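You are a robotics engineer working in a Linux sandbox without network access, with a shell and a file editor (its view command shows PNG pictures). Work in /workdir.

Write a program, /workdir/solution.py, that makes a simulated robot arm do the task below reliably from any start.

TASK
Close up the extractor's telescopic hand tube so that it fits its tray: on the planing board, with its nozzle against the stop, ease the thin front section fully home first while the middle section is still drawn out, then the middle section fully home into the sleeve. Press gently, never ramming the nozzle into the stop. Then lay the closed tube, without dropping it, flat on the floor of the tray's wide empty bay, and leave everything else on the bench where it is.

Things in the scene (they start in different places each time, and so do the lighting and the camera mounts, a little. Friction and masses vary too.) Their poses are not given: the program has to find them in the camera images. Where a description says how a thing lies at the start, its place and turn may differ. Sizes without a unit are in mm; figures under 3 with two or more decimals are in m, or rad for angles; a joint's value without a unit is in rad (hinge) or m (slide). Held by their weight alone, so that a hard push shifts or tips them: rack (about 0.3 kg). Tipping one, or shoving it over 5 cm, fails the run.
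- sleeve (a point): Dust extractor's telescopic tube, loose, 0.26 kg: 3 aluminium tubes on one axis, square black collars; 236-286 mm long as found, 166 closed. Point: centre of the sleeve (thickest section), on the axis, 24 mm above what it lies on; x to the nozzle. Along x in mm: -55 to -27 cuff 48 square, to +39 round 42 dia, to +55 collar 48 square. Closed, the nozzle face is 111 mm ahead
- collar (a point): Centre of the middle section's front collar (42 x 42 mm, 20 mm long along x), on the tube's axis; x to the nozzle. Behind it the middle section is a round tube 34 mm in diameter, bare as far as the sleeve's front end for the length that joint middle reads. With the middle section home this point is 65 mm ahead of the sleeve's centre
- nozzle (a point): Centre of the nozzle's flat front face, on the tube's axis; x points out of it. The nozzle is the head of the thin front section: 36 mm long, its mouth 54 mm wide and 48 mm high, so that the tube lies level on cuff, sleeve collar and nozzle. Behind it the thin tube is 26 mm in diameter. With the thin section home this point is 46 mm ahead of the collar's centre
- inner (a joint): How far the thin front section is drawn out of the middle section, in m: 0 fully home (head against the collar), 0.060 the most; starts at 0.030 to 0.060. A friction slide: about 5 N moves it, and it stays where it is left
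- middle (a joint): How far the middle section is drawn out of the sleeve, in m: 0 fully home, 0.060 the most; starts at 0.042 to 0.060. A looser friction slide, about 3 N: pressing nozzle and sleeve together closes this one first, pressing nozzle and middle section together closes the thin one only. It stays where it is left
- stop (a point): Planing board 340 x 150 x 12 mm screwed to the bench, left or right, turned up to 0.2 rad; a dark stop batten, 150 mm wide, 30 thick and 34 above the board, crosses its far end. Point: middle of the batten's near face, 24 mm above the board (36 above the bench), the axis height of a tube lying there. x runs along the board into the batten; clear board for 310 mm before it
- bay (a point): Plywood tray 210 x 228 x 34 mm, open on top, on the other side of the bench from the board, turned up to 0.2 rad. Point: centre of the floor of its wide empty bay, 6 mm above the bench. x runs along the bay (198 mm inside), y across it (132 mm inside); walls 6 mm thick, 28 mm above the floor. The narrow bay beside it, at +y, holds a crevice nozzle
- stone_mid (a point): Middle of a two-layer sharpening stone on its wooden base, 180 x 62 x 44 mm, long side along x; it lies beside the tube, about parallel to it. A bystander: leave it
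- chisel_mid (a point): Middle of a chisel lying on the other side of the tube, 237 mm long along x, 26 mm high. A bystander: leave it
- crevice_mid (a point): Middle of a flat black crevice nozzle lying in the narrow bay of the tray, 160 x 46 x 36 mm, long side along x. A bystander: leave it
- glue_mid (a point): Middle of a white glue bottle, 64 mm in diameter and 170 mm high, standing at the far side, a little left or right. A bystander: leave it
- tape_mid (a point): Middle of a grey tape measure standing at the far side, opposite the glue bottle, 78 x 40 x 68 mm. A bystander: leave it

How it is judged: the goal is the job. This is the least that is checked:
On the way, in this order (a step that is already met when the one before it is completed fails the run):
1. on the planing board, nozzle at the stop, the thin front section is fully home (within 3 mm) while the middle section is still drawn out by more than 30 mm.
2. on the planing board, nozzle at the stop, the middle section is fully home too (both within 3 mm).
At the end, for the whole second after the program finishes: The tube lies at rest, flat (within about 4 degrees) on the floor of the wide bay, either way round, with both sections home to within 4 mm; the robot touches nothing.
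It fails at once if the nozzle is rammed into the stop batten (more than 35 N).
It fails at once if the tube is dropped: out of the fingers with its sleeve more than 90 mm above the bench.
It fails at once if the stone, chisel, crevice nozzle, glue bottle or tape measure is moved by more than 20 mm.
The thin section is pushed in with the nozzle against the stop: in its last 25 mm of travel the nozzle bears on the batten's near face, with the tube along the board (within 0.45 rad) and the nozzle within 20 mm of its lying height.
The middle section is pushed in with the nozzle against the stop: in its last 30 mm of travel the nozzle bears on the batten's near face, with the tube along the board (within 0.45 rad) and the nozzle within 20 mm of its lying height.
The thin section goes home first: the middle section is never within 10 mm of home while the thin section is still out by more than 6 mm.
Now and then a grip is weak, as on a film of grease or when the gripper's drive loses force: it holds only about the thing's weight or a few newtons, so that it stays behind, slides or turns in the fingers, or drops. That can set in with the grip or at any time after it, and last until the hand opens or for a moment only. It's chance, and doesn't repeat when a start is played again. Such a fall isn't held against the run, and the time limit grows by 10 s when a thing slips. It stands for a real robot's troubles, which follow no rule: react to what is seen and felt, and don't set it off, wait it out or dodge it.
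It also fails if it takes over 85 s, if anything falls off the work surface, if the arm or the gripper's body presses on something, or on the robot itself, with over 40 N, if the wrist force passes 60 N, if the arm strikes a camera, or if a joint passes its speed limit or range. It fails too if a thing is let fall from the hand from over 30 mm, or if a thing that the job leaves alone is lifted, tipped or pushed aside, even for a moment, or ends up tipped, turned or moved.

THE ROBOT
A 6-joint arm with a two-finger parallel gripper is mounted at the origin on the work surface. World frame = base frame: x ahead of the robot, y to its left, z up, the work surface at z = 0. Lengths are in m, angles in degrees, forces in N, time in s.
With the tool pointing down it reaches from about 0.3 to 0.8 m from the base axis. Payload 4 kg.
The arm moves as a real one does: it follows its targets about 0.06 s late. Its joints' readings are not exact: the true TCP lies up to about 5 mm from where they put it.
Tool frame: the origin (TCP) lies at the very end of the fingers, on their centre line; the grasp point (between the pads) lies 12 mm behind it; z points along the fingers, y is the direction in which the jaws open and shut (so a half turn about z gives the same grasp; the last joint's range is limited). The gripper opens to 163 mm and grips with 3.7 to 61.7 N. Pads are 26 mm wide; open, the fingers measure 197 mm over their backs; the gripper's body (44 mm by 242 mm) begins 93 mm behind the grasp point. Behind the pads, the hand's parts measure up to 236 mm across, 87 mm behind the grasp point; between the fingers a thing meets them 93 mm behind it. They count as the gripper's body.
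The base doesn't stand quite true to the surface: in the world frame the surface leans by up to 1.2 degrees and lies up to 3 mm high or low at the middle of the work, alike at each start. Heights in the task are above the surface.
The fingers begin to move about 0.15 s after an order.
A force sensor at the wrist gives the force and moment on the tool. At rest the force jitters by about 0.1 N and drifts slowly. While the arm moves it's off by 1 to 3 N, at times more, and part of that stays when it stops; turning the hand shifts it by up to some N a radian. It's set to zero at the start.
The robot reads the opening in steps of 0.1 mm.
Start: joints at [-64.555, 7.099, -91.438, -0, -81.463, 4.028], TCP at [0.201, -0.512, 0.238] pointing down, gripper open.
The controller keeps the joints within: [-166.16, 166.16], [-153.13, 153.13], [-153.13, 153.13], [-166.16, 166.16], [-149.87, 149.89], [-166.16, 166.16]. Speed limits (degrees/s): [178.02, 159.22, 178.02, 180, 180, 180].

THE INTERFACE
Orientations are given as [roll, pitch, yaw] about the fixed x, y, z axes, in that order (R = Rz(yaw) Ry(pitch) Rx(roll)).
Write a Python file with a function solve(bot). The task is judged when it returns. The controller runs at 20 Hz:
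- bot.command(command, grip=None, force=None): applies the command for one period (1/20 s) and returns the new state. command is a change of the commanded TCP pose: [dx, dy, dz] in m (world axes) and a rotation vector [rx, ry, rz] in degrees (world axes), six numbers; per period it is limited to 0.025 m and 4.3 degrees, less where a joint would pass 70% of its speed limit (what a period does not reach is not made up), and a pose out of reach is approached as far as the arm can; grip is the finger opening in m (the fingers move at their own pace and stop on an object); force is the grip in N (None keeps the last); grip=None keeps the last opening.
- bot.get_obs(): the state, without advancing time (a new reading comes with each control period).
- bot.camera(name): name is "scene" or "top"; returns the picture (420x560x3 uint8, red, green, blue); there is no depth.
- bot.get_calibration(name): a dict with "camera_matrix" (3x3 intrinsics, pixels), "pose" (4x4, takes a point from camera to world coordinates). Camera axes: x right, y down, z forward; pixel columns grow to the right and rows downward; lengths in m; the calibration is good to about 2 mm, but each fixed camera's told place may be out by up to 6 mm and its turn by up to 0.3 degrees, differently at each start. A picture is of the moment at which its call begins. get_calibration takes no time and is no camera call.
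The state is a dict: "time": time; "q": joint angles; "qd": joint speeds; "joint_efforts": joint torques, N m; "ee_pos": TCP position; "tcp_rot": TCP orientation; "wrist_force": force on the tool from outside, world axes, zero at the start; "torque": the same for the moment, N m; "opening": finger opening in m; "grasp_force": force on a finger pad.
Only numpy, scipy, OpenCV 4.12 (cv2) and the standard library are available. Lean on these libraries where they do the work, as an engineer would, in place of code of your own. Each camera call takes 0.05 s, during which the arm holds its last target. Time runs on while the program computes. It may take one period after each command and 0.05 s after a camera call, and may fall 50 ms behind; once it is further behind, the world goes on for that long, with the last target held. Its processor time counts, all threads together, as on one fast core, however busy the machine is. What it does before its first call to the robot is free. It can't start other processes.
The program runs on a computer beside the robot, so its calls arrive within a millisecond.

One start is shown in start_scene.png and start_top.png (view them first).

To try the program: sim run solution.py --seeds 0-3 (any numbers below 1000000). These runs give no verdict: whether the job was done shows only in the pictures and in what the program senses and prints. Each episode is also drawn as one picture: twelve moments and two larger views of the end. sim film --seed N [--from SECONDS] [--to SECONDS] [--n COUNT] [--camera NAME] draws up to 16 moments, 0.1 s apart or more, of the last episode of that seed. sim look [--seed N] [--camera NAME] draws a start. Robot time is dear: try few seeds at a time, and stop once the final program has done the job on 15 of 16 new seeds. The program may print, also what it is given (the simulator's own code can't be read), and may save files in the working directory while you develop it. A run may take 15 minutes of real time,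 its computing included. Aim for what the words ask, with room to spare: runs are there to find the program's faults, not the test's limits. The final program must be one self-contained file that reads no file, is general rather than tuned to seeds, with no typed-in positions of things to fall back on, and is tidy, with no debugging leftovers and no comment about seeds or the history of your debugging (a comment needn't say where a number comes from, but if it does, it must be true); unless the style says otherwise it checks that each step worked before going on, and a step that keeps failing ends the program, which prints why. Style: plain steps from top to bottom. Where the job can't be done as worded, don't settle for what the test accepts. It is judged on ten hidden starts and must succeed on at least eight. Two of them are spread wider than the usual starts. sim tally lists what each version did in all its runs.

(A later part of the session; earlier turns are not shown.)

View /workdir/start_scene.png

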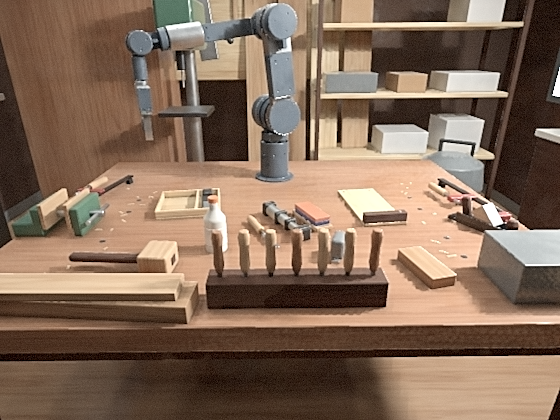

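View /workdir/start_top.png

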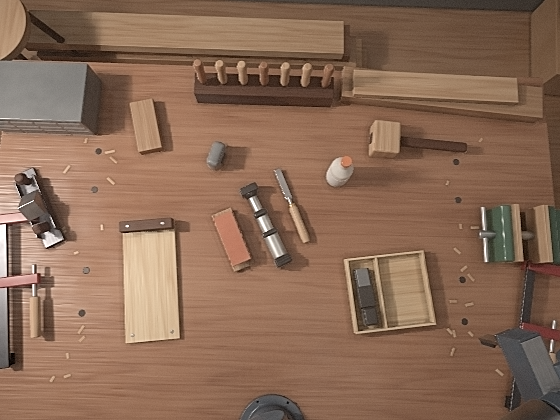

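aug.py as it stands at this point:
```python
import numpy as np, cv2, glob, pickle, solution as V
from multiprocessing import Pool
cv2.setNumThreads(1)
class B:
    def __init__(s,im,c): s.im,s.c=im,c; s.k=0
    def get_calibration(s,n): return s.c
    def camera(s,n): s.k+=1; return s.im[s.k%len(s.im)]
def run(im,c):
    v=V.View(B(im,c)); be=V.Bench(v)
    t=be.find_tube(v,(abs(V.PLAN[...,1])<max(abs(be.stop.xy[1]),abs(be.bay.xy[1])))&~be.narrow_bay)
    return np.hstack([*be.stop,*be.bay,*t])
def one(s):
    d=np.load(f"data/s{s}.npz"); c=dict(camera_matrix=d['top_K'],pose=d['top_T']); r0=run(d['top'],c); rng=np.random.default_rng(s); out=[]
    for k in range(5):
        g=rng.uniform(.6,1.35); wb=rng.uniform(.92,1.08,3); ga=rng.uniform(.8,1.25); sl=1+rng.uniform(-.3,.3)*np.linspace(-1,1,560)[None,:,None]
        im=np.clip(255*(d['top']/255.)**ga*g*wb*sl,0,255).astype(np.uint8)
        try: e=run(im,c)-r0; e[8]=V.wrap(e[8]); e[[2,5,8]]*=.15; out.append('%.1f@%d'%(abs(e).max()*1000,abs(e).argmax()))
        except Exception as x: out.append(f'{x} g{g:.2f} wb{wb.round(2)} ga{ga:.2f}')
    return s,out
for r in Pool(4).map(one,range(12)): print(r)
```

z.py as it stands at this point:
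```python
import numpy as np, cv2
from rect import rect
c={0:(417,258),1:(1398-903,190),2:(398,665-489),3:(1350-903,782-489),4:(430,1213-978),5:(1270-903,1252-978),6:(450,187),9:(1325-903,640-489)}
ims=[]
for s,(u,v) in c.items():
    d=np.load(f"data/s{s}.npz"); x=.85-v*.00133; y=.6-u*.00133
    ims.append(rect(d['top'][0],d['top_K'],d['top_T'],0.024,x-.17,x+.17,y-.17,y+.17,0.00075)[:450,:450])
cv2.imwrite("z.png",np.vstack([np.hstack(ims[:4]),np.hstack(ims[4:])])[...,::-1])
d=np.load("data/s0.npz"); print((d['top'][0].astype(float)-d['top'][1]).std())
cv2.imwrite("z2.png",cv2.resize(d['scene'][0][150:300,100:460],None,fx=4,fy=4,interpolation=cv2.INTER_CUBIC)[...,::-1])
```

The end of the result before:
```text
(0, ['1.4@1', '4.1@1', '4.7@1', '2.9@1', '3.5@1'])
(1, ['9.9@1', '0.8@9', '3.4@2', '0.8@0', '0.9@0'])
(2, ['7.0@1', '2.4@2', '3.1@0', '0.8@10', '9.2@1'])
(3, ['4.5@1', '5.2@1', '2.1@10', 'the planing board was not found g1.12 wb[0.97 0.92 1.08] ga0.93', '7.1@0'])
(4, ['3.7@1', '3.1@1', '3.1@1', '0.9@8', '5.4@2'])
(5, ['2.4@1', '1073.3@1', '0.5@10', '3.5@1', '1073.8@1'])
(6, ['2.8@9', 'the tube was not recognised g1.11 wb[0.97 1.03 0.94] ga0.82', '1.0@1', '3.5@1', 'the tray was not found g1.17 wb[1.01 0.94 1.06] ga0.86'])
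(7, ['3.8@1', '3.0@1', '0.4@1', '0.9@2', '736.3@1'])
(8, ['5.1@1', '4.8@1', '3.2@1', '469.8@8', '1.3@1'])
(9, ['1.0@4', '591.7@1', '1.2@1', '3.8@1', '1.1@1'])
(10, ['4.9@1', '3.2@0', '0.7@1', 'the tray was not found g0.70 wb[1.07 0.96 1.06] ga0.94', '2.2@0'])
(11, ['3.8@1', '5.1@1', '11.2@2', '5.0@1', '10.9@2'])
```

```bash
cd /workdir; cat > wb.py <<'E'
from aug0 import *
for s in range(12):
    d=np.load(f"data/s{s}.npz"); c=dict(camera_matrix=d['top_K'],pose=d['top_T']); r=run(d['top'],c); v=V.View(B(d['top'],c))
    L=np.log(d['top'].mean(0).astype(np.float32)+4); ch=np.dstack([L[...,0]-L[...,1],L[...,1]-L[...,2],L.mean(2)])
    def med(p,x,y,z): X,Y=np.meshgrid(np.linspace(*x,12),np.linspace(*y,12)); return np.median(v.sample(ch,V.to_world(p,X,Y),z),axis=(0,1))
    b=np.median(v.plan(ch,0),axis=(0,1))
    print(s,b.round(2),'board',(med(V.Pose(r[:2],r[2]),(-.28,-.03),(-.06,.06),.012)-b).round(2),'tray',(med(V.Pose(r[3:5],r[5]),(-.08,.08),(-.05,.05),.006)-b).round(2),'cuff',(med(V.Pose(r[6:8],r[8]),(-.048,-.034),(-.012,.012),.048)).round(2),'metal',(med(V.Pose(r[6:8],r[8]),(-.02,.03),(-.012,.012),.042)).round(2))
E
sed '$d' aug.py > aug0.py; OMP_NUM_THREADS=1 python3 wb.py
```

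```text
0 [0.3  0.24 4.76] board [-0.17 -0.05  0.35] tray [-0.17 -0.06  0.5 ] cuff [0.06 0.05 4.17] metal [0.05 0.03 5.23]
1 [0.3  0.23 4.74] board [-0.2  -0.01  0.36] tray [-0.18  0.    0.38] cuff [0.05 0.06 4.25] metal [0.01 0.05 5.23]
2 [0.3  0.26 4.7 ] board [-0.16 -0.07  0.51] tray [-0.12 -0.02  0.23] cuff [0.06 0.05 4.04] metal [0.04 0.02 5.03]
3 [0.26 0.22 4.71] board [-0.14 -0.03  0.49] tray [-0.11 -0.    0.26] cuff [0.05 0.05 4.1 ] metal [0.05 0.04 4.95]
4 [0.29 0.23 4.71] board [-0.17 -0.01  0.33] tray [-0.16 -0.02  0.49] cuff [0.07 0.05 4.09] metal [0.07 0.03 5.07]
5 [0.26 0.22 4.69] board [-0.12 -0.03  0.45] tray [-0.11 -0.01  0.3 ] cuff [0.04 0.04 4.12] metal [0.01 0.02 5.1 ]
6 [0.29 0.26 4.71] board [-0.13 -0.07  0.39] tray [-0.09 -0.03  0.05] cuff [0.16 0.11 4.16] metal [0.07 0.05 4.88]
7 [0.27 0.2  4.73] board [-0.12 -0.04  0.53] tray [-0.1  -0.01  0.33] cuff [0.06 0.03 4.21] metal [0.03 0.01 5.21]
8 [0.27 0.22 4.73] board [-0.13 -0.01  0.24] tray [-0.13 -0.02  0.39] cuff [0.06 0.06 4.09] metal [0.03 0.06 5.04]
9 [0.29 0.24 4.72] board [-0.15 -0.02  0.36] tray [-0.15 -0.03  0.5 ] cuff [0.08 0.07 4.14] metal [0.08 0.06 4.99]
10 [0.3  0.22 4.74] board [-0.15 -0.03  0.24] tray [-0.15 -0.03  0.4 ] cuff [0.08 0.05 4.01] metal [0.06 0.02 4.85]
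11 [0.29 0.26 4.76] board [-0.15 -0.04  0.23] tray [-0.16 -0.05  0.4 ] cuff [0.06 0.06 4.1 ] metal [0.04 0.05 5.12]
```

```bash
cd /workdir; mkdir -p looks; for s in $(seq 100 179); do f=$(sim look --seed $s --camera top | awk '{print $2}'); mv $f looks/$s.png; done
cat > lk.py <<'E'
from aug0 import *
import sys
K=np.load('data/s0.npz')['top_K']; from scipy.spatial.transform import Rotation as R
Ts=np.array([np.load(f'data/s{s}.npz')['top_T'] for s in range(12)]); T=np.eye(4); T[:3,3]=Ts[:,:3,3].mean(0); T[:3,:3]=R.from_matrix(Ts[:,:3,:3]).mean().as_matrix()
fm=V.fit_model; ms=[]
def f(*a):
    r=fm(*a); ms.append(round(float(r[1]),2)); return r
V.fit_model=f
def one(s):
    im=cv2.imread(f'looks/{s}.png')[...,::-1].copy(); ms.clear(); v=V.View(B([im],dict(camera_matrix=K,pose=T))); p=v.plan(im,.03)
    try:
        be=V.Bench(v); t=be.find_tube(v,(abs(V.PLAN[...,1])<max(abs(be.stop.xy[1]),abs(be.bay.xy[1])))&~be.narrow_bay); be.map_bystanders(v,t)
    except Exception as e: return s,repr(e),list(ms),p[::-1,::-1]
    p[be.low,2]=200; p[be.tall,0]=255
    def poly(pose,x,y,c): cv2.polylines(p,[((V.to_world(pose,np.array(x),np.array(y))-V.PLAN_CORNER)/V.CELL)[:,::-1].round().astype(np.int32)],True,c)
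    poly(be.stop,[0,-.31,-.31,0],[-.075,-.075,.075,.075],(0,255,0)); poly(be.bay,[.099,-.099,-.099,.099],[-.066,-.066,.066,.066],(0,255,0)); poly(t,[-.055,-.055,V.nose(t)],[-.024,.024,0],(255,255,0))
    g=V.to_world(t,.055+t.middle/2); hx,hy=np.meshgrid([-.022,.022],np.linspace(-.121,.121,20)); room=cv2.distanceTransform((~be.tall).astype(np.uint8),cv2.DIST_L2,3)*3
    return s,np.round(np.hstack([*be.stop,*be.bay,*t]),3).tolist(),(list(ms),int(V.plan_value(room,V.to_world(V.Pose(g,t.yaw),hx,hy)).min()),be.height_under(V.to_world(t,V.footprint(t)[0]))),p[::-1,::-1]
rs=Pool(4).map(one,range(100,180))
for r in rs: print(*r[:3])
for k in (0,40): cv2.imwrite(f'o{k}.png',np.vstack([np.hstack([r[3] for r in rs[i:i+5]]) for i in range(k,k+40,5)])[...,::-1])
E
OMP_NUM_THREADS=1 OPENBLAS_NUM_THREADS=1 python3 lk.py
```

View /workdir/o0.png

View /workdir/o40.png

```text
100 [0.544, 0.401, 0.023, 0.442, -0.32, 0.22, 0.572, -0.068, 1.267, 0.05, 0.057] ([0.98, 0.81], 129, 0.0)
101 [0.64, -0.316, -0.065, 0.514, 0.355, -0.05, 0.736, 0.066, -2.742, 0.059, 0.034] ([0.96, 0.85], 125, 0.0)
102 [0.602, 0.33, -0.103, 0.464, -0.373, -0.11, 0.592, 0.115, -2.528, 0.047, 0.046] ([0.97, 0.85], 179, 0.0)
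103 [0.518, 0.425, -0.148, 0.419, -0.261, -0.17, 0.45, 0.146, -0.533, 0.042, 0.054] ([0.96, 0.84], 126, 0.0)
104 [0.593, -0.37, -0.095, 0.418, 0.288, -0.1, 0.65, -0.022, -2.526, 0.055, 0.039] ([0.95, 0.88], 48, 0.0)
105 [0.623, 0.309, -0.017, 0.49, -0.407, 0.04, 0.526, -0.002, 0.33, 0.044, 0.039] ([0.97, 0.85], 117, 0.0)
106 [0.646, 0.241, -0.017, 0.541, -0.452, -0.06, 0.67, -0.144, 2.033, 0.041, 0.057] ([0.97, 0.83], 126, 0.0)
107 [0.575, 0.328, -0.067, 0.42, -0.375, 0.18, 0.453, -0.062, 0.767, 0.039, 0.043] ([0.98, 0.84], 117, 0.0)
108 [0.538, 0.386, -0.141, 0.374, -0.303, 0.02, 0.445, 0.186, -1.217, 0.043, 0.037] ([0.97, 0.86], 87, 0.0)
109 [0.512, -0.281, -0.16, 0.391, 0.397, -0.17, 0.545, -0.012, 2.149, 0.042, 0.047] ([0.96, 0.85], 143, 0.0)
110 [0.525, -0.448, 0.081, 0.378, 0.194, 0.15, 0.705, -0.109, 2.725, 0.057, 0.034] ([0.95, 0.86], 88, 0.0)
111 [0.527, -0.376, 0.054, 0.356, 0.278, 0.03, 0.466, 0.096, -0.533, 0.041, 0.05] ([0.98, 0.82], 86, 0.0)
112 [0.625, 0.353, 0.119, 0.481, -0.375, -0.07, 0.496, 0.054, -1.874, 0.049, 0.031] ([0.97, 0.84], 124, 0.0)
113 [0.623, 0.281, 0.124, 0.481, -0.443, -0.12, 0.529, -0.134, 1.275, 0.055, 0.044] ([0.97, 0.82], 111, 0.0)
114 [0.593, 0.279, -0.179, 0.486, -0.444, 0.13, 0.513, -0.049, 1.057, 0.05, 0.054] ([0.96, 0.78], 141, 0.0)
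115 [0.619, -0.239, 0.159, 0.441, 0.394, -0.01, 0.617, 0.179, -1.138, 0.041, 0.029] ([0.96, 0.79], 71, 0.0)
116 [0.48, 0.329, 0.082, 0.403, -0.416, 0.09, 0.577, -0.05, 1.38, 0.051, 0.047] ([0.96, 0.8], 166, 0.0)
117 [0.529, -0.326, -0.067, 0.399, 0.355, -0.14, 0.448, 0.019, -0.732, 0.045, 0.044] ([0.97, 0.84], 179, 0.0)
118 [0.611, 0.284, 0.068, 0.517, -0.442, 0.18, 0.607, -0.144, 1.729, 0.038, 0.05] ([0.97, 0.78], 98, 0.0)
119 [0.577, 0.287, -0.116, 0.417, -0.405, -0.16, 0.546, -0.082, 1.854, 0.041, 0.054] ([0.97, 0.86], 97, 0.0)
120 [0.611, -0.345, -0.153, 0.478, 0.298, -0.11, 0.534, -0.084, 0.987, 0.049, 0.047] ([0.96, 0.87], 77, 0.0)
121 [0.579, -0.374, -0.078, 0.435, 0.298, -0.05, 0.426, 0.009, -0.788, 0.053, 0.047] ([0.96, 0.85], 172, 0.0)
122 [0.626, -0.38, 0.057, 0.506, 0.261, 0.06, 0.698, -0.135, 1.767, 0.047, 0.053] ([0.97, 0.74], 145, 0.0)
123 [0.666, 0.273, -0.111, 0.529, -0.426, -0.13, 0.594, -0.093, 1.955, 0.053, 0.032] ([0.97, 0.82], 115, 0.0)
124 [0.626, -0.28, 0.078, 0.507, 0.368, -0.09, 0.602, 0.155, -1.402, 0.057, 0.049] ([0.95, 0.77], 123, 0.0)
125 [0.543, -0.323, -0.177, 0.357, 0.326, -0.13, 0.637, -0.05, 1.335, 0.054, 0.032] ([0.96, 0.78], 151, 0.0)
126 [0.551, 0.286, 0.107, 0.447, -0.429, 0.2, 0.547, -0.028, -1.914, 0.04, 0.032] ([0.98, 0.83], 111, 0.0)
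127 [0.608, 0.298, -0.043, 0.45, -0.398, 0.04, 0.463, -0.142, 1.797, 0.049, 0.037] ([0.96, 0.83], 189, 0.0)
128 [0.574, 0.359, -0.16, 0.462, -0.337, 0.2, 0.534, 0.03, 0.296, 0.05, 0.03] ([0.98, 0.86], 102, 0.046)
129 [0.579, 0.343, -0.027, 0.425, -0.371, 0.06, 0.513, -0.074, 0.629, 0.054, 0.053] ([0.98, 0.88], 93, 0.0)
130 [0.654, 0.245, -0.079, 0.499, -0.442, -0.04, 0.449, -0.016, -1.751, 0.047, 0.048] ([0.98, 0.82], 156, 0.0)
131 [0.572, -0.351, -0.172, 0.435, 0.309, -0.19, 0.549, 0.059, -1.678, 0.059, 0.026] ([0.96, 0.82], 130, 0.0)
132 [0.588, -0.325, -0.081, 0.417, 0.34, 0.07, 0.366, 0.153, -1.043, 0.051, 0.054] ([0.97, 0.82], 136, 0.0)
133 [0.502, 0.302, -0.092, 0.372, -0.393, 0.11, 0.684, -0.07, 3.051, 0.043, 0.041] ([0.99, 0.8], 100, 0.0)
134 [0.588, 0.29, -0.014, 0.417, -0.408, -0.15, 0.664, 0.035, -1.509, 0.056, 0.034] ([0.97, 0.8], 91, 0.0)
135 [0.563, 0.251, 0.058, 0.437, -0.465, -0.06, 0.486, -0.049, -2.065, 0.043, 0.034] ([0.96, 0.83], 137, 0.0)
136 [0.534, 0.355, -0.07, 0.415, -0.37, 0.19, 0.554, -0.077, 1.806, 0.049, 0.056] ([0.97, 0.8], 150, 0.0)
137 [0.523, 0.286, -0.073, 0.45, -0.412, 0.18, 0.552, -0.062, -0.776, 0.047, 0.041] ([0.97, 0.83], 113, 0.0)
138 [0.545, -0.248, 0.149, 0.392, 0.354, 0.21, 0.507, 0.003, 0.947, 0.049, 0.053] ([0.98, 0.84], 160, 0.0)
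139 [0.543, -0.252, 0.166, 0.427, 0.355, 0.09, 0.576, 0.173, -0.903, 0.039, 0.055] ([0.98, 0.76], 83, 0.0)
140 [0.621, -0.241, -0.12, 0.494, 0.435, 0.01, 0.459, 0.051, -0.201, 0.051, 0.047] ([0.96, 0.9], 160, 0.0)
141 [0.584, 0.263, -0.141, 0.475, -0.44, 0.19, 0.618, -0.096, 1.671, 0.049, 0.05] ([0.97, 0.84], 123, 0.0)
142 [0.509, -0.474, -0.172, 0.397, 0.195, 0.15, 0.453, -0.164, 0.254, 0.057, 0.052] ([0.96, 0.84], 137, 0.0)
143 [0.634, -0.382, 0.002, 0.495, 0.297, 0.0, 0.483, -0.077, 0.988, 0.057, 0.052] ([0.96, 0.84], 139, 0.0)
144 [0.632, -0.326, -0.13, 0.481, 0.318, 0.0, 0.624, 0.037, -2.644, 0.042, 0.036] ([0.95, 0.8], 48, 0.0)
145 [0.585, -0.331, -0.097, 0.405, 0.347, 0.08, 0.454, -0.021, 1.423, 0.049, 0.06] ([0.96, 0.81], 138, 0.0)
146 [0.509, 0.374, 0.037, 0.352, -0.344, 0.0, 0.624, -0.004, -2.103, 0.044, 0.055] ([0.96, 0.84], 32, 0.0)
147 [0.584, -0.391, 0.188, 0.433, 0.218, -0.04, 0.508, -0.061, -0.521, 0.044, 0.05] ([0.95, 0.9], 140, 0.0)
148 [0.542, -0.348, -0.116, 0.349, 0.326, -0.14, 0.444, 0.022, 0.532, 0.057, 0.041] ([0.96, 0.87], 159, 0.046)
149 [0.617, 0.276, 0.128, 0.495, -0.468, -0.07, 0.468, -0.222, 1.55, 0.044, 0.042] ([0.96, 0.87], 116, 0.0)
150 [0.651, -0.24, 0.008, 0.482, 0.418, -0.11, 0.448, -0.058, 1.131, 0.054, 0.052] ([0.96, 0.88], 167, 0.0)
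151 [0.486, -0.378, 0.128, 0.367, 0.233, -0.14, 0.52, -0.048, -1.124, 0.046, 0.039] ([0.97, 0.69], 119, 0.0)
152 [0.504, 0.377, 0.156, 0.39, -0.362, 0.15, 0.655, 0.111, -2.362, 0.054, 0.043] ([0.98, 0.86], 121, 0.0)
153 [0.637, 0.301, -0.172, 0.515, -0.385, -0.12, 0.591, 0.02, 2.315, 0.056, 0.039] ([0.97, 0.79], 123, 0.0)
154 [0.546, 0.248, -0.117, 0.455, -0.467, 0.12, 0.644, 0.034, -2.805, 0.042, 0.054] ([0.97, 0.91], 135, 0.0)
155 [0.568, 0.246, 0.144, 0.422, -0.487, 0.18, 0.578, -0.049, -2.694, 0.054, 0.037] ([0.96, 0.89], 131, 0.0)
156 [0.48, 0.26, -0.003, 0.361, -0.452, -0.03, 0.647, -0.125, 2.233, 0.052, 0.035] ([0.98, 0.81], 101, 0.0)
157 [0.498, -0.215, 0.11, 0.403, 0.417, 0.0, 0.655, 0.031, 2.359, 0.056, 0.04] ([0.97, 0.81], 30, 0.0)
158 [0.516, -0.358, 0.097, 0.365, 0.256, -0.15, 0.481, -0.077, 0.414, 0.056, 0.05] ([0.96, 0.78], 117, 0.0)
159 [0.544, 0.381, 0.186, 0.432, -0.368, 0.12, 0.66, 0.071, 3.074, 0.046, 0.056] ([0.99, 0.86], 133, 0.0)
160 [0.586, -0.389, -0.181, 0.467, 0.277, 0.12, 0.494, -0.169, 1.337, 0.046, 0.045] ([0.96, 0.81], 68, 0.0)
161 [0.558, -0.332, -0.171, 0.382, 0.33, 0.06, 0.408, -0.095, 1.132, 0.042, 0.045] ([0.98, 0.86], 130, 0.0)
162 [0.617, 0.249, -0.078, 0.469, -0.462, -0.2, 0.555, 0.001, -1.802, 0.05, 0.026] ([0.97, 0.81], 86, 0.0)
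163 [0.684, -0.32, 0.158, 0.543, 0.313, 0.11, 0.521, -0.041, -0.884, 0.048, 0.036] ([0.98, 0.84], 138, 0.0)
164 [0.533, 0.408, 0.183, 0.387, -0.343, 0.15, 0.627, 0.026, 2.422, 0.057, 0.033] ([0.97, 0.86], 89, 0.0)
165 [0.552, -0.297, -0.162, 0.432, 0.362, 0.03, 0.68, 0.116, -2.938, 0.043, 0.05] ([0.96, 0.84], 190, 0.0)
166 [0.576, 0.265, -0.034, 0.412, -0.431, -0.03, 0.57, -0.023, -1.523, 0.051, 0.056] ([0.96, 0.85], 162, 0.0)
167 [0.584, 0.3, -0.089, 0.442, -0.396, -0.06, 0.5, 0.001, -0.67, 0.046, 0.052] ([0.97, 0.87], 130, 0.0)
168 [0.572, -0.332, 0.175, 0.406, 0.256, 0.13, 0.555, 0.014, -1.457, 0.044, 0.046] ([0.96, 0.82], 81, 0.0)
169 [0.557, 0.305, 0.187, 0.407, -0.449, -0.13, 0.637, -0.049, 2.219, 0.044, 0.032] ([0.97, 0.83], 86, 0.0)
170 [0.635, -0.316, -0.148, 0.514, 0.324, 0.03, 0.531, -0.009, 1.543, 0.055, 0.039] ([0.96, 0.8], 106, 0.0)
171 [0.713, -0.2, 0.211, 0.522, 0.418, 0.07, 0.606, 0.192, -2.101, 0.05, 0.051] ([0.97, 0.79], 135, 0.0)
172 [0.563, 0.395, 0.162, 0.421, -0.325, 0.09, 0.393, 0.112, -1.344, 0.047, 0.042] ([0.97, 0.86], 162, 0.0)
173 [0.559, -0.272, -0.181, 0.426, 0.394, 0.06, 0.576, 0.017, 2.472, 0.051, 0.036] ([0.97, 0.83], 121, 0.0)
174 [0.543, -0.279, -0.122, 0.41, 0.389, 0.11, 0.594, 0.05, 1.98, 0.047, 0.035] ([0.96, 0.73], 23, 0.0)
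175 [0.582, 0.349, 0.179, 0.427, -0.387, -0.05, 0.56, 0.145, -1.386, 0.044, 0.031] ([0.97, 0.8], 93, 0.0)
176 [0.611, 0.245, -0.081, 0.432, -0.487, -0.21, 0.577, 0.039, -2.057, 0.045, 0.052] ([0.96, 0.82], 45, 0.0)
177 [0.509, -0.279, -0.014, 0.406, 0.372, 0.09, 0.658, 0.13, -2.072, 0.04, 0.049] ([0.97, 0.79], 117, 0.0)
178 [0.596, -0.373, 0.021, 0.466, 0.245, 0.18, 0.438, -0.035, -0.39, 0.049, 0.035] ([0.96, 0.86], 168, 0.0)
179 [0.562, -0.283, 0.102, 0.432, 0.355, -0.17, 0.521, 0.153, -1.733, 0.04, 0.048] ([0.97, 0.82], 131, 0.0)
```

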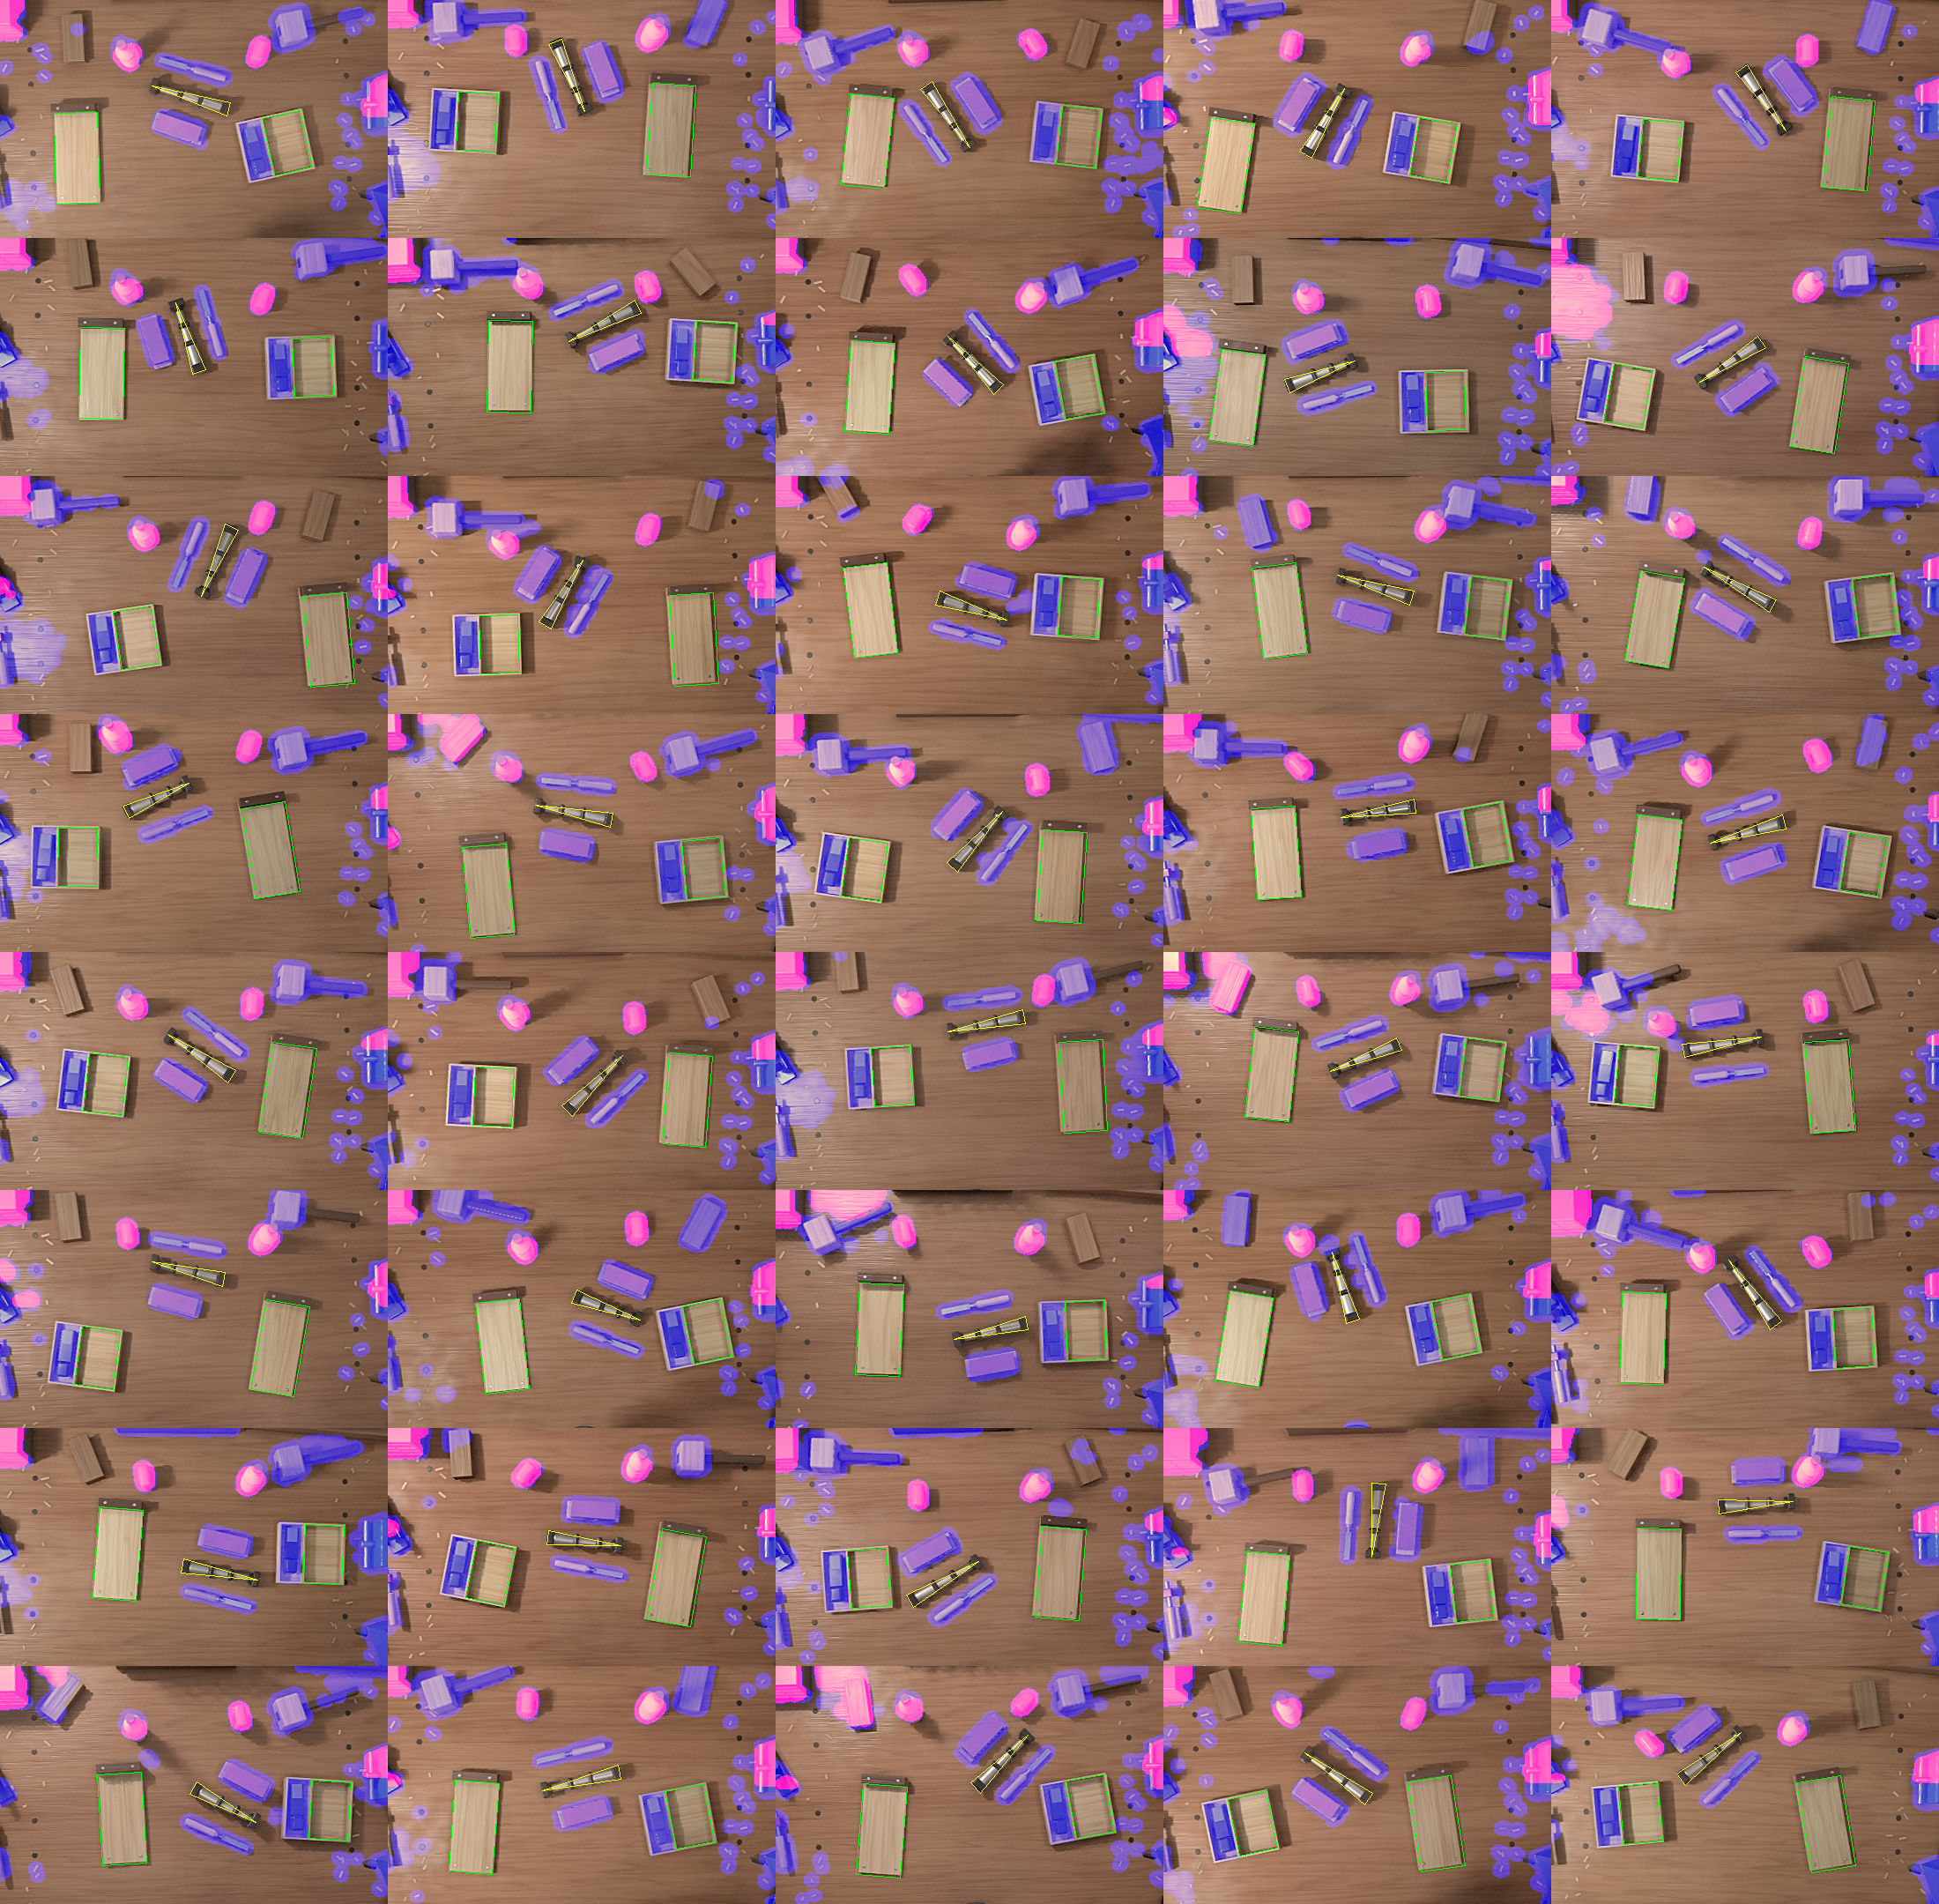

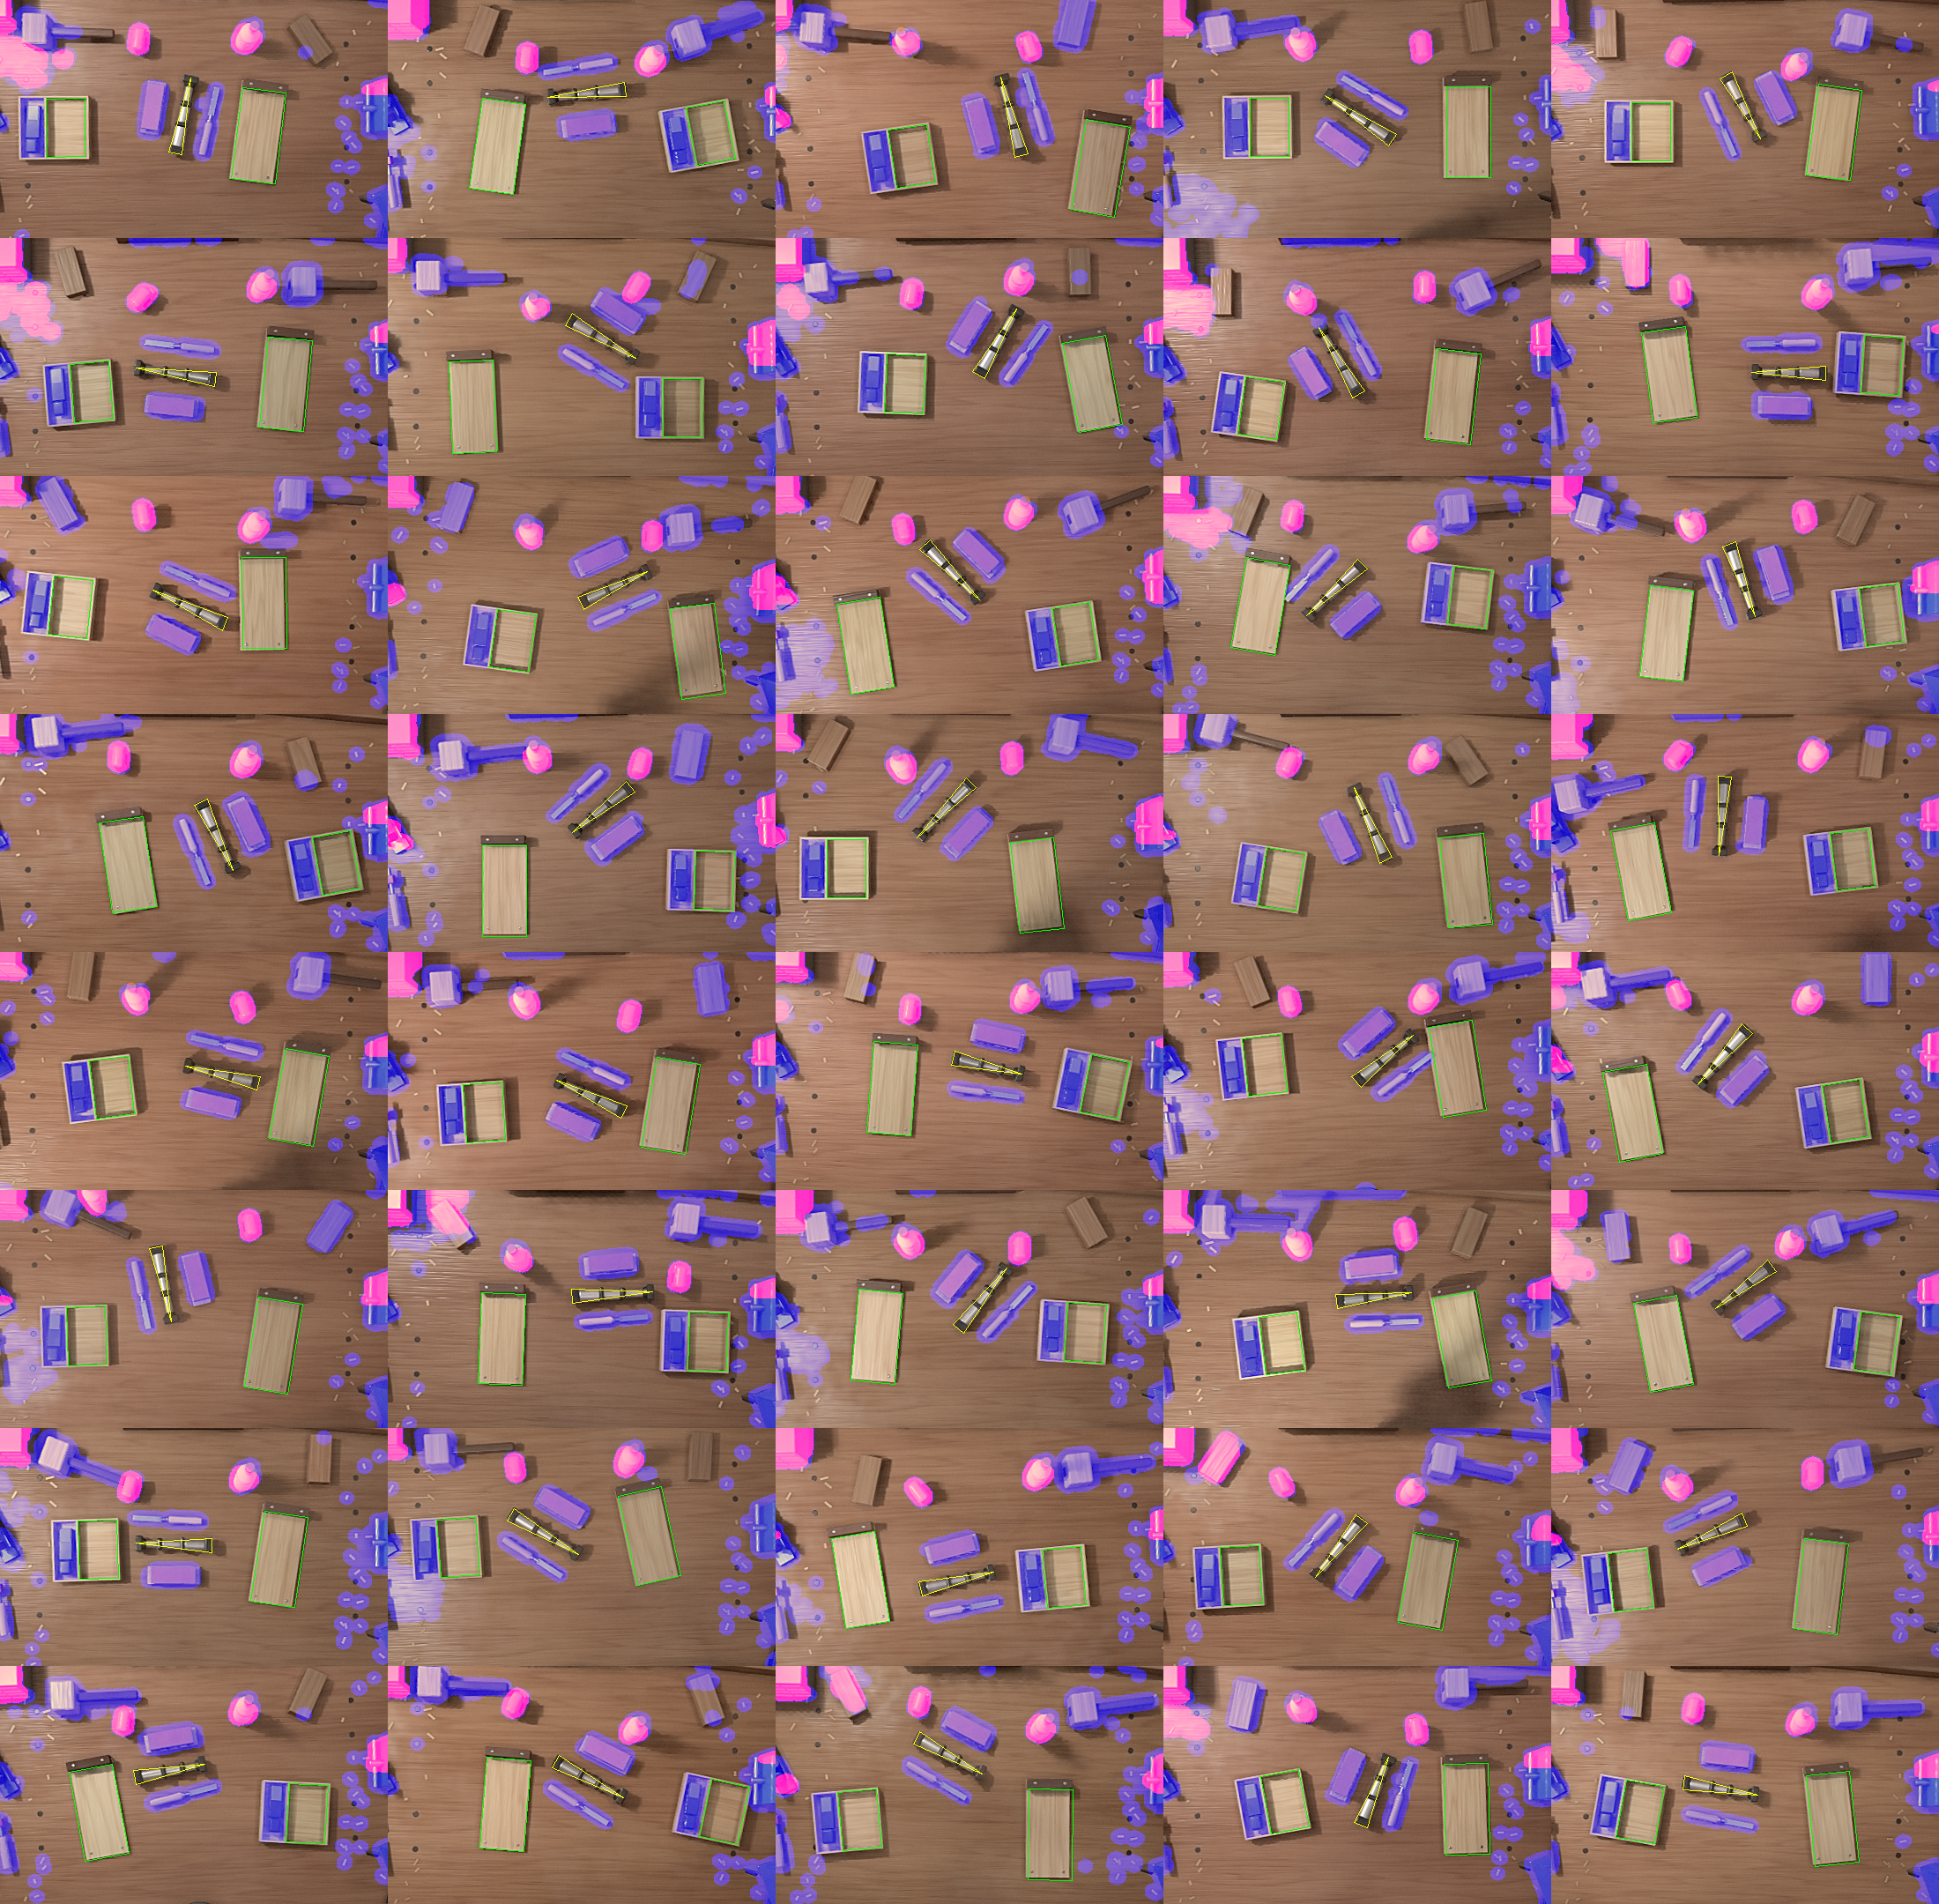

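```bash
cd /workdir; cat > inj2.txt <<'E'

_bi=Bench.__init__
def _b(s,v):
    _bi(s,v); s.berths=[Pose(to_world(p,_RIM),p.yaw) for p in s.berths]
Bench.__init__=_b
_ji=Job.__init__
def _j(s,b):
    _ji(s,b); s.tube=s.tube._replace(xy=to_world(s.tube,_OFF))
Job.__init__=_j
_tr(Arm,'feel',lambda s,r:(_r(s.target),r and np.round(r,2).tolist()))
E
(cat solution.py wrap.txt inj.txt inj2.txt; echo "_RIM=0.022;_OFF=-0.018") > devf.py; echo '[]' > fault.json; sim run devf.py --seeds 11
(cat solution.py wrap.txt inj.txt inj2.txt; echo "_RIM=-0.02;_OFF=0.018") > devf.py; echo '[[["close_thin_section","shut_on","set_fingers"],28,"weak"]]' > fault.json; sim run devf.py --seeds 5
```

```text
seed 11: ran (54.19 s, 1.09 s of it while the program computed)
  peaks (forces smoothed over 0.04 s; joint_speed as a share of its limit): {'wrist_N': 16.18, 'joint_speed': 0.4}
  printed:
    0.8 find_tube ([451.5, -153.2, 201.8, 55.6, 32.0], 'nose@stop', [79.6, 273.2], 'mid@bay', [140.3, -395.6], [6.6, -120.0])
    8.4 feel ([515.0, -140.2, 10.0, 201.8], None)
    10.5 shut_on [33.4, 523.2, -138.7, 10.4]
    17.0 feel ([414.5, -388.1, 32.2, 6.6], None)
    18.8 feel ([437.6, -387.9, 32.2, 6.6], [[-5.24, -0.38, 1.48], [-0.23, 1.01, -0.09]])
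    20.9 feel ([434.6, -387.9, 23.3, 6.6], [[-2.33, 1.22, 9.02], [0.13, 0.39, 0.01]])
    20.9 set_down [434.7, -388.0, 21.4]
    21.5 feel ([434.6, -387.9, 23.3, 6.6], None)
    22.1 shut_on [33.4, 434.3, -387.7, 23.3]
    26.3 press_home [-11.1]
    29.8 find_tube ([400.3, -391.0, 6.1, 55.8, 2.3], 'nose@stop', [1.0, -2.9], 'mid@bay', [119.1, -643.2], [6.6, -120.0])
    33.0 feel ([410.3, -390.9, 23.3, 6.1], None)
    33.7 shut_on [41.5, 410.4, -390.9, 23.6]
    39.5 press_home [1.8]
    46.4 feel ([392.8, 261.3, 48.8, -120.0], [[-1.46, 0.81, 4.31], [-0.03, -0.07, 0.0]])
    48.9 feel ([383.9, 265.9, 25.7, -120.0], None)
    49.8 feel ([383.9, 265.9, 24.5, -120.0], [[-1.51, -0.25, 9.02], [-0.24, 0.36, 0.01]])
    49.8 set_down [383.3, 265.4, 22.9]
    52.9 find_tube ([374.2, 270.1, -94.7, 0.0, 0.0], 'nose@stop', [-79.3, 647.2], 'mid@bay', [14.3, 7.2], [6.6, -120.0])
    done: the closed tube lies in the wide bay
    /workdir/logs/101849144.pk
seed 11 drawn, picture: /workdir/pics/film_24_11.png
1 run
seed 5: stopped at 85.00 s: out of time (85.0 s, 1.44 s of it while the program computed)
  peaks (forces smoothed over 0.04 s; joint_speed as a share of its limit): {'wrist_N': 18.62, 'joint_speed': 0.4}
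  printed:
    0.9 find_tube ([541.7, 74.0, 2560.7, 45.3, 29.8], 'nose@stop', [-190.9, -231.1], 'mid@bay', [53.8, 429.9], [-11.3, -90.0])
    9.5 feel ([461.7, 126.4, 10.0, 2560.7], None)
    11.5 INJECT weak
    11.7 shut_on [33.9, 468.7, 121.3, 10.2]
    17.2 feel ([468.4, 122.1, 13.2, 2560.7], [[-1.62, 0.18, 10.61], [-0.06, 0.15, -0.01]])
    close_thin_section: the tube slipped as it was lifted
    20.5 find_tube ([540.8, 74.2, 2548.1, 46.2, 29.2], 'nose@stop', [-190.8, -228.7], 'mid@bay', [53.1, 430.4], [-11.3, -90.0])
    26.3 feel ([476.0, 117.9, 10.0, 2548.1], None)
    27.0 shut_on [33.4, 475.9, 117.7, 9.9]
    34.4 feel ([433.3, 406.6, 32.2, -11.3], None)
    36.5 feel ([462.7, 406.3, 32.2, -11.3], [[-4.55, 0.75, 0.91], [0.13, 0.98, 0.19]])
    38.4 feel ([459.7, 406.3, 26.4, -11.3], [[1.54, -1.05, 9.25], [-0.07, 0.4, -0.01]])
    38.4 set_down [459.4, 405.8, 24.1]
    39.0 feel ([459.7, 406.3, 26.4, -11.3], None)
    39.6 shut_on [33.4, 459.4, 405.8, 26.3]
    43.6 press_home [-4.1]
    47.1 find_tube ([425.0, 407.2, -12.6, 47.5, 7.7], 'nose@stop', [11.6, 0.3], 'mid@bay', [-39.7, 740.3], [-11.3, -90.0])
    close_thin_section: the thin section is still 8 mm out
    55.2 feel ([503.7, 406.2, 22.2, -12.6], None)
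    55.9 shut_on [33.4, 503.5, 406.0, 22.1]
    60.4 feel ([454.2, 406.4, 32.2, -11.3], None)
    63.6 feel ([502.5, 405.8, 32.2, -11.3], [[-6.02, 1.0, 1.42], [0.1, 1.16, 0.18]])
    65.7 feel ([499.5, 405.9, 25.0, -11.3], [[-2.9, 0.1, 10.88], [-0.18, 0.66, 0.01]])
    65.7 set_down [498.9, 405.2, 22.8]
    66.3 feel ([499.5, 405.9, 25.0, -11.3], None)
    66.9 shut_on [33.4, 499.4, 405.6, 25.3]
    68.4 press_home [4.5]
    71.9 find_tube ([425.4, 407.5, -14.6, 47.9, 7.0], 'nose@stop', [11.6, 0.2], 'mid@bay', [-39.3, 740.5], [-11.3, -90.0])
    close_thin_section: the thin section is still 7 mm out
    80.0 feel ([504.3, 406.3, 22.2, -14.6], None)
    80.7 shut_on [33.4, 504.1, 406.1, 22.1]
    /workdir/logs/326639196.pk
seed 5 drawn, picture: /workdir/pics/film_25_5.png
1 run
```

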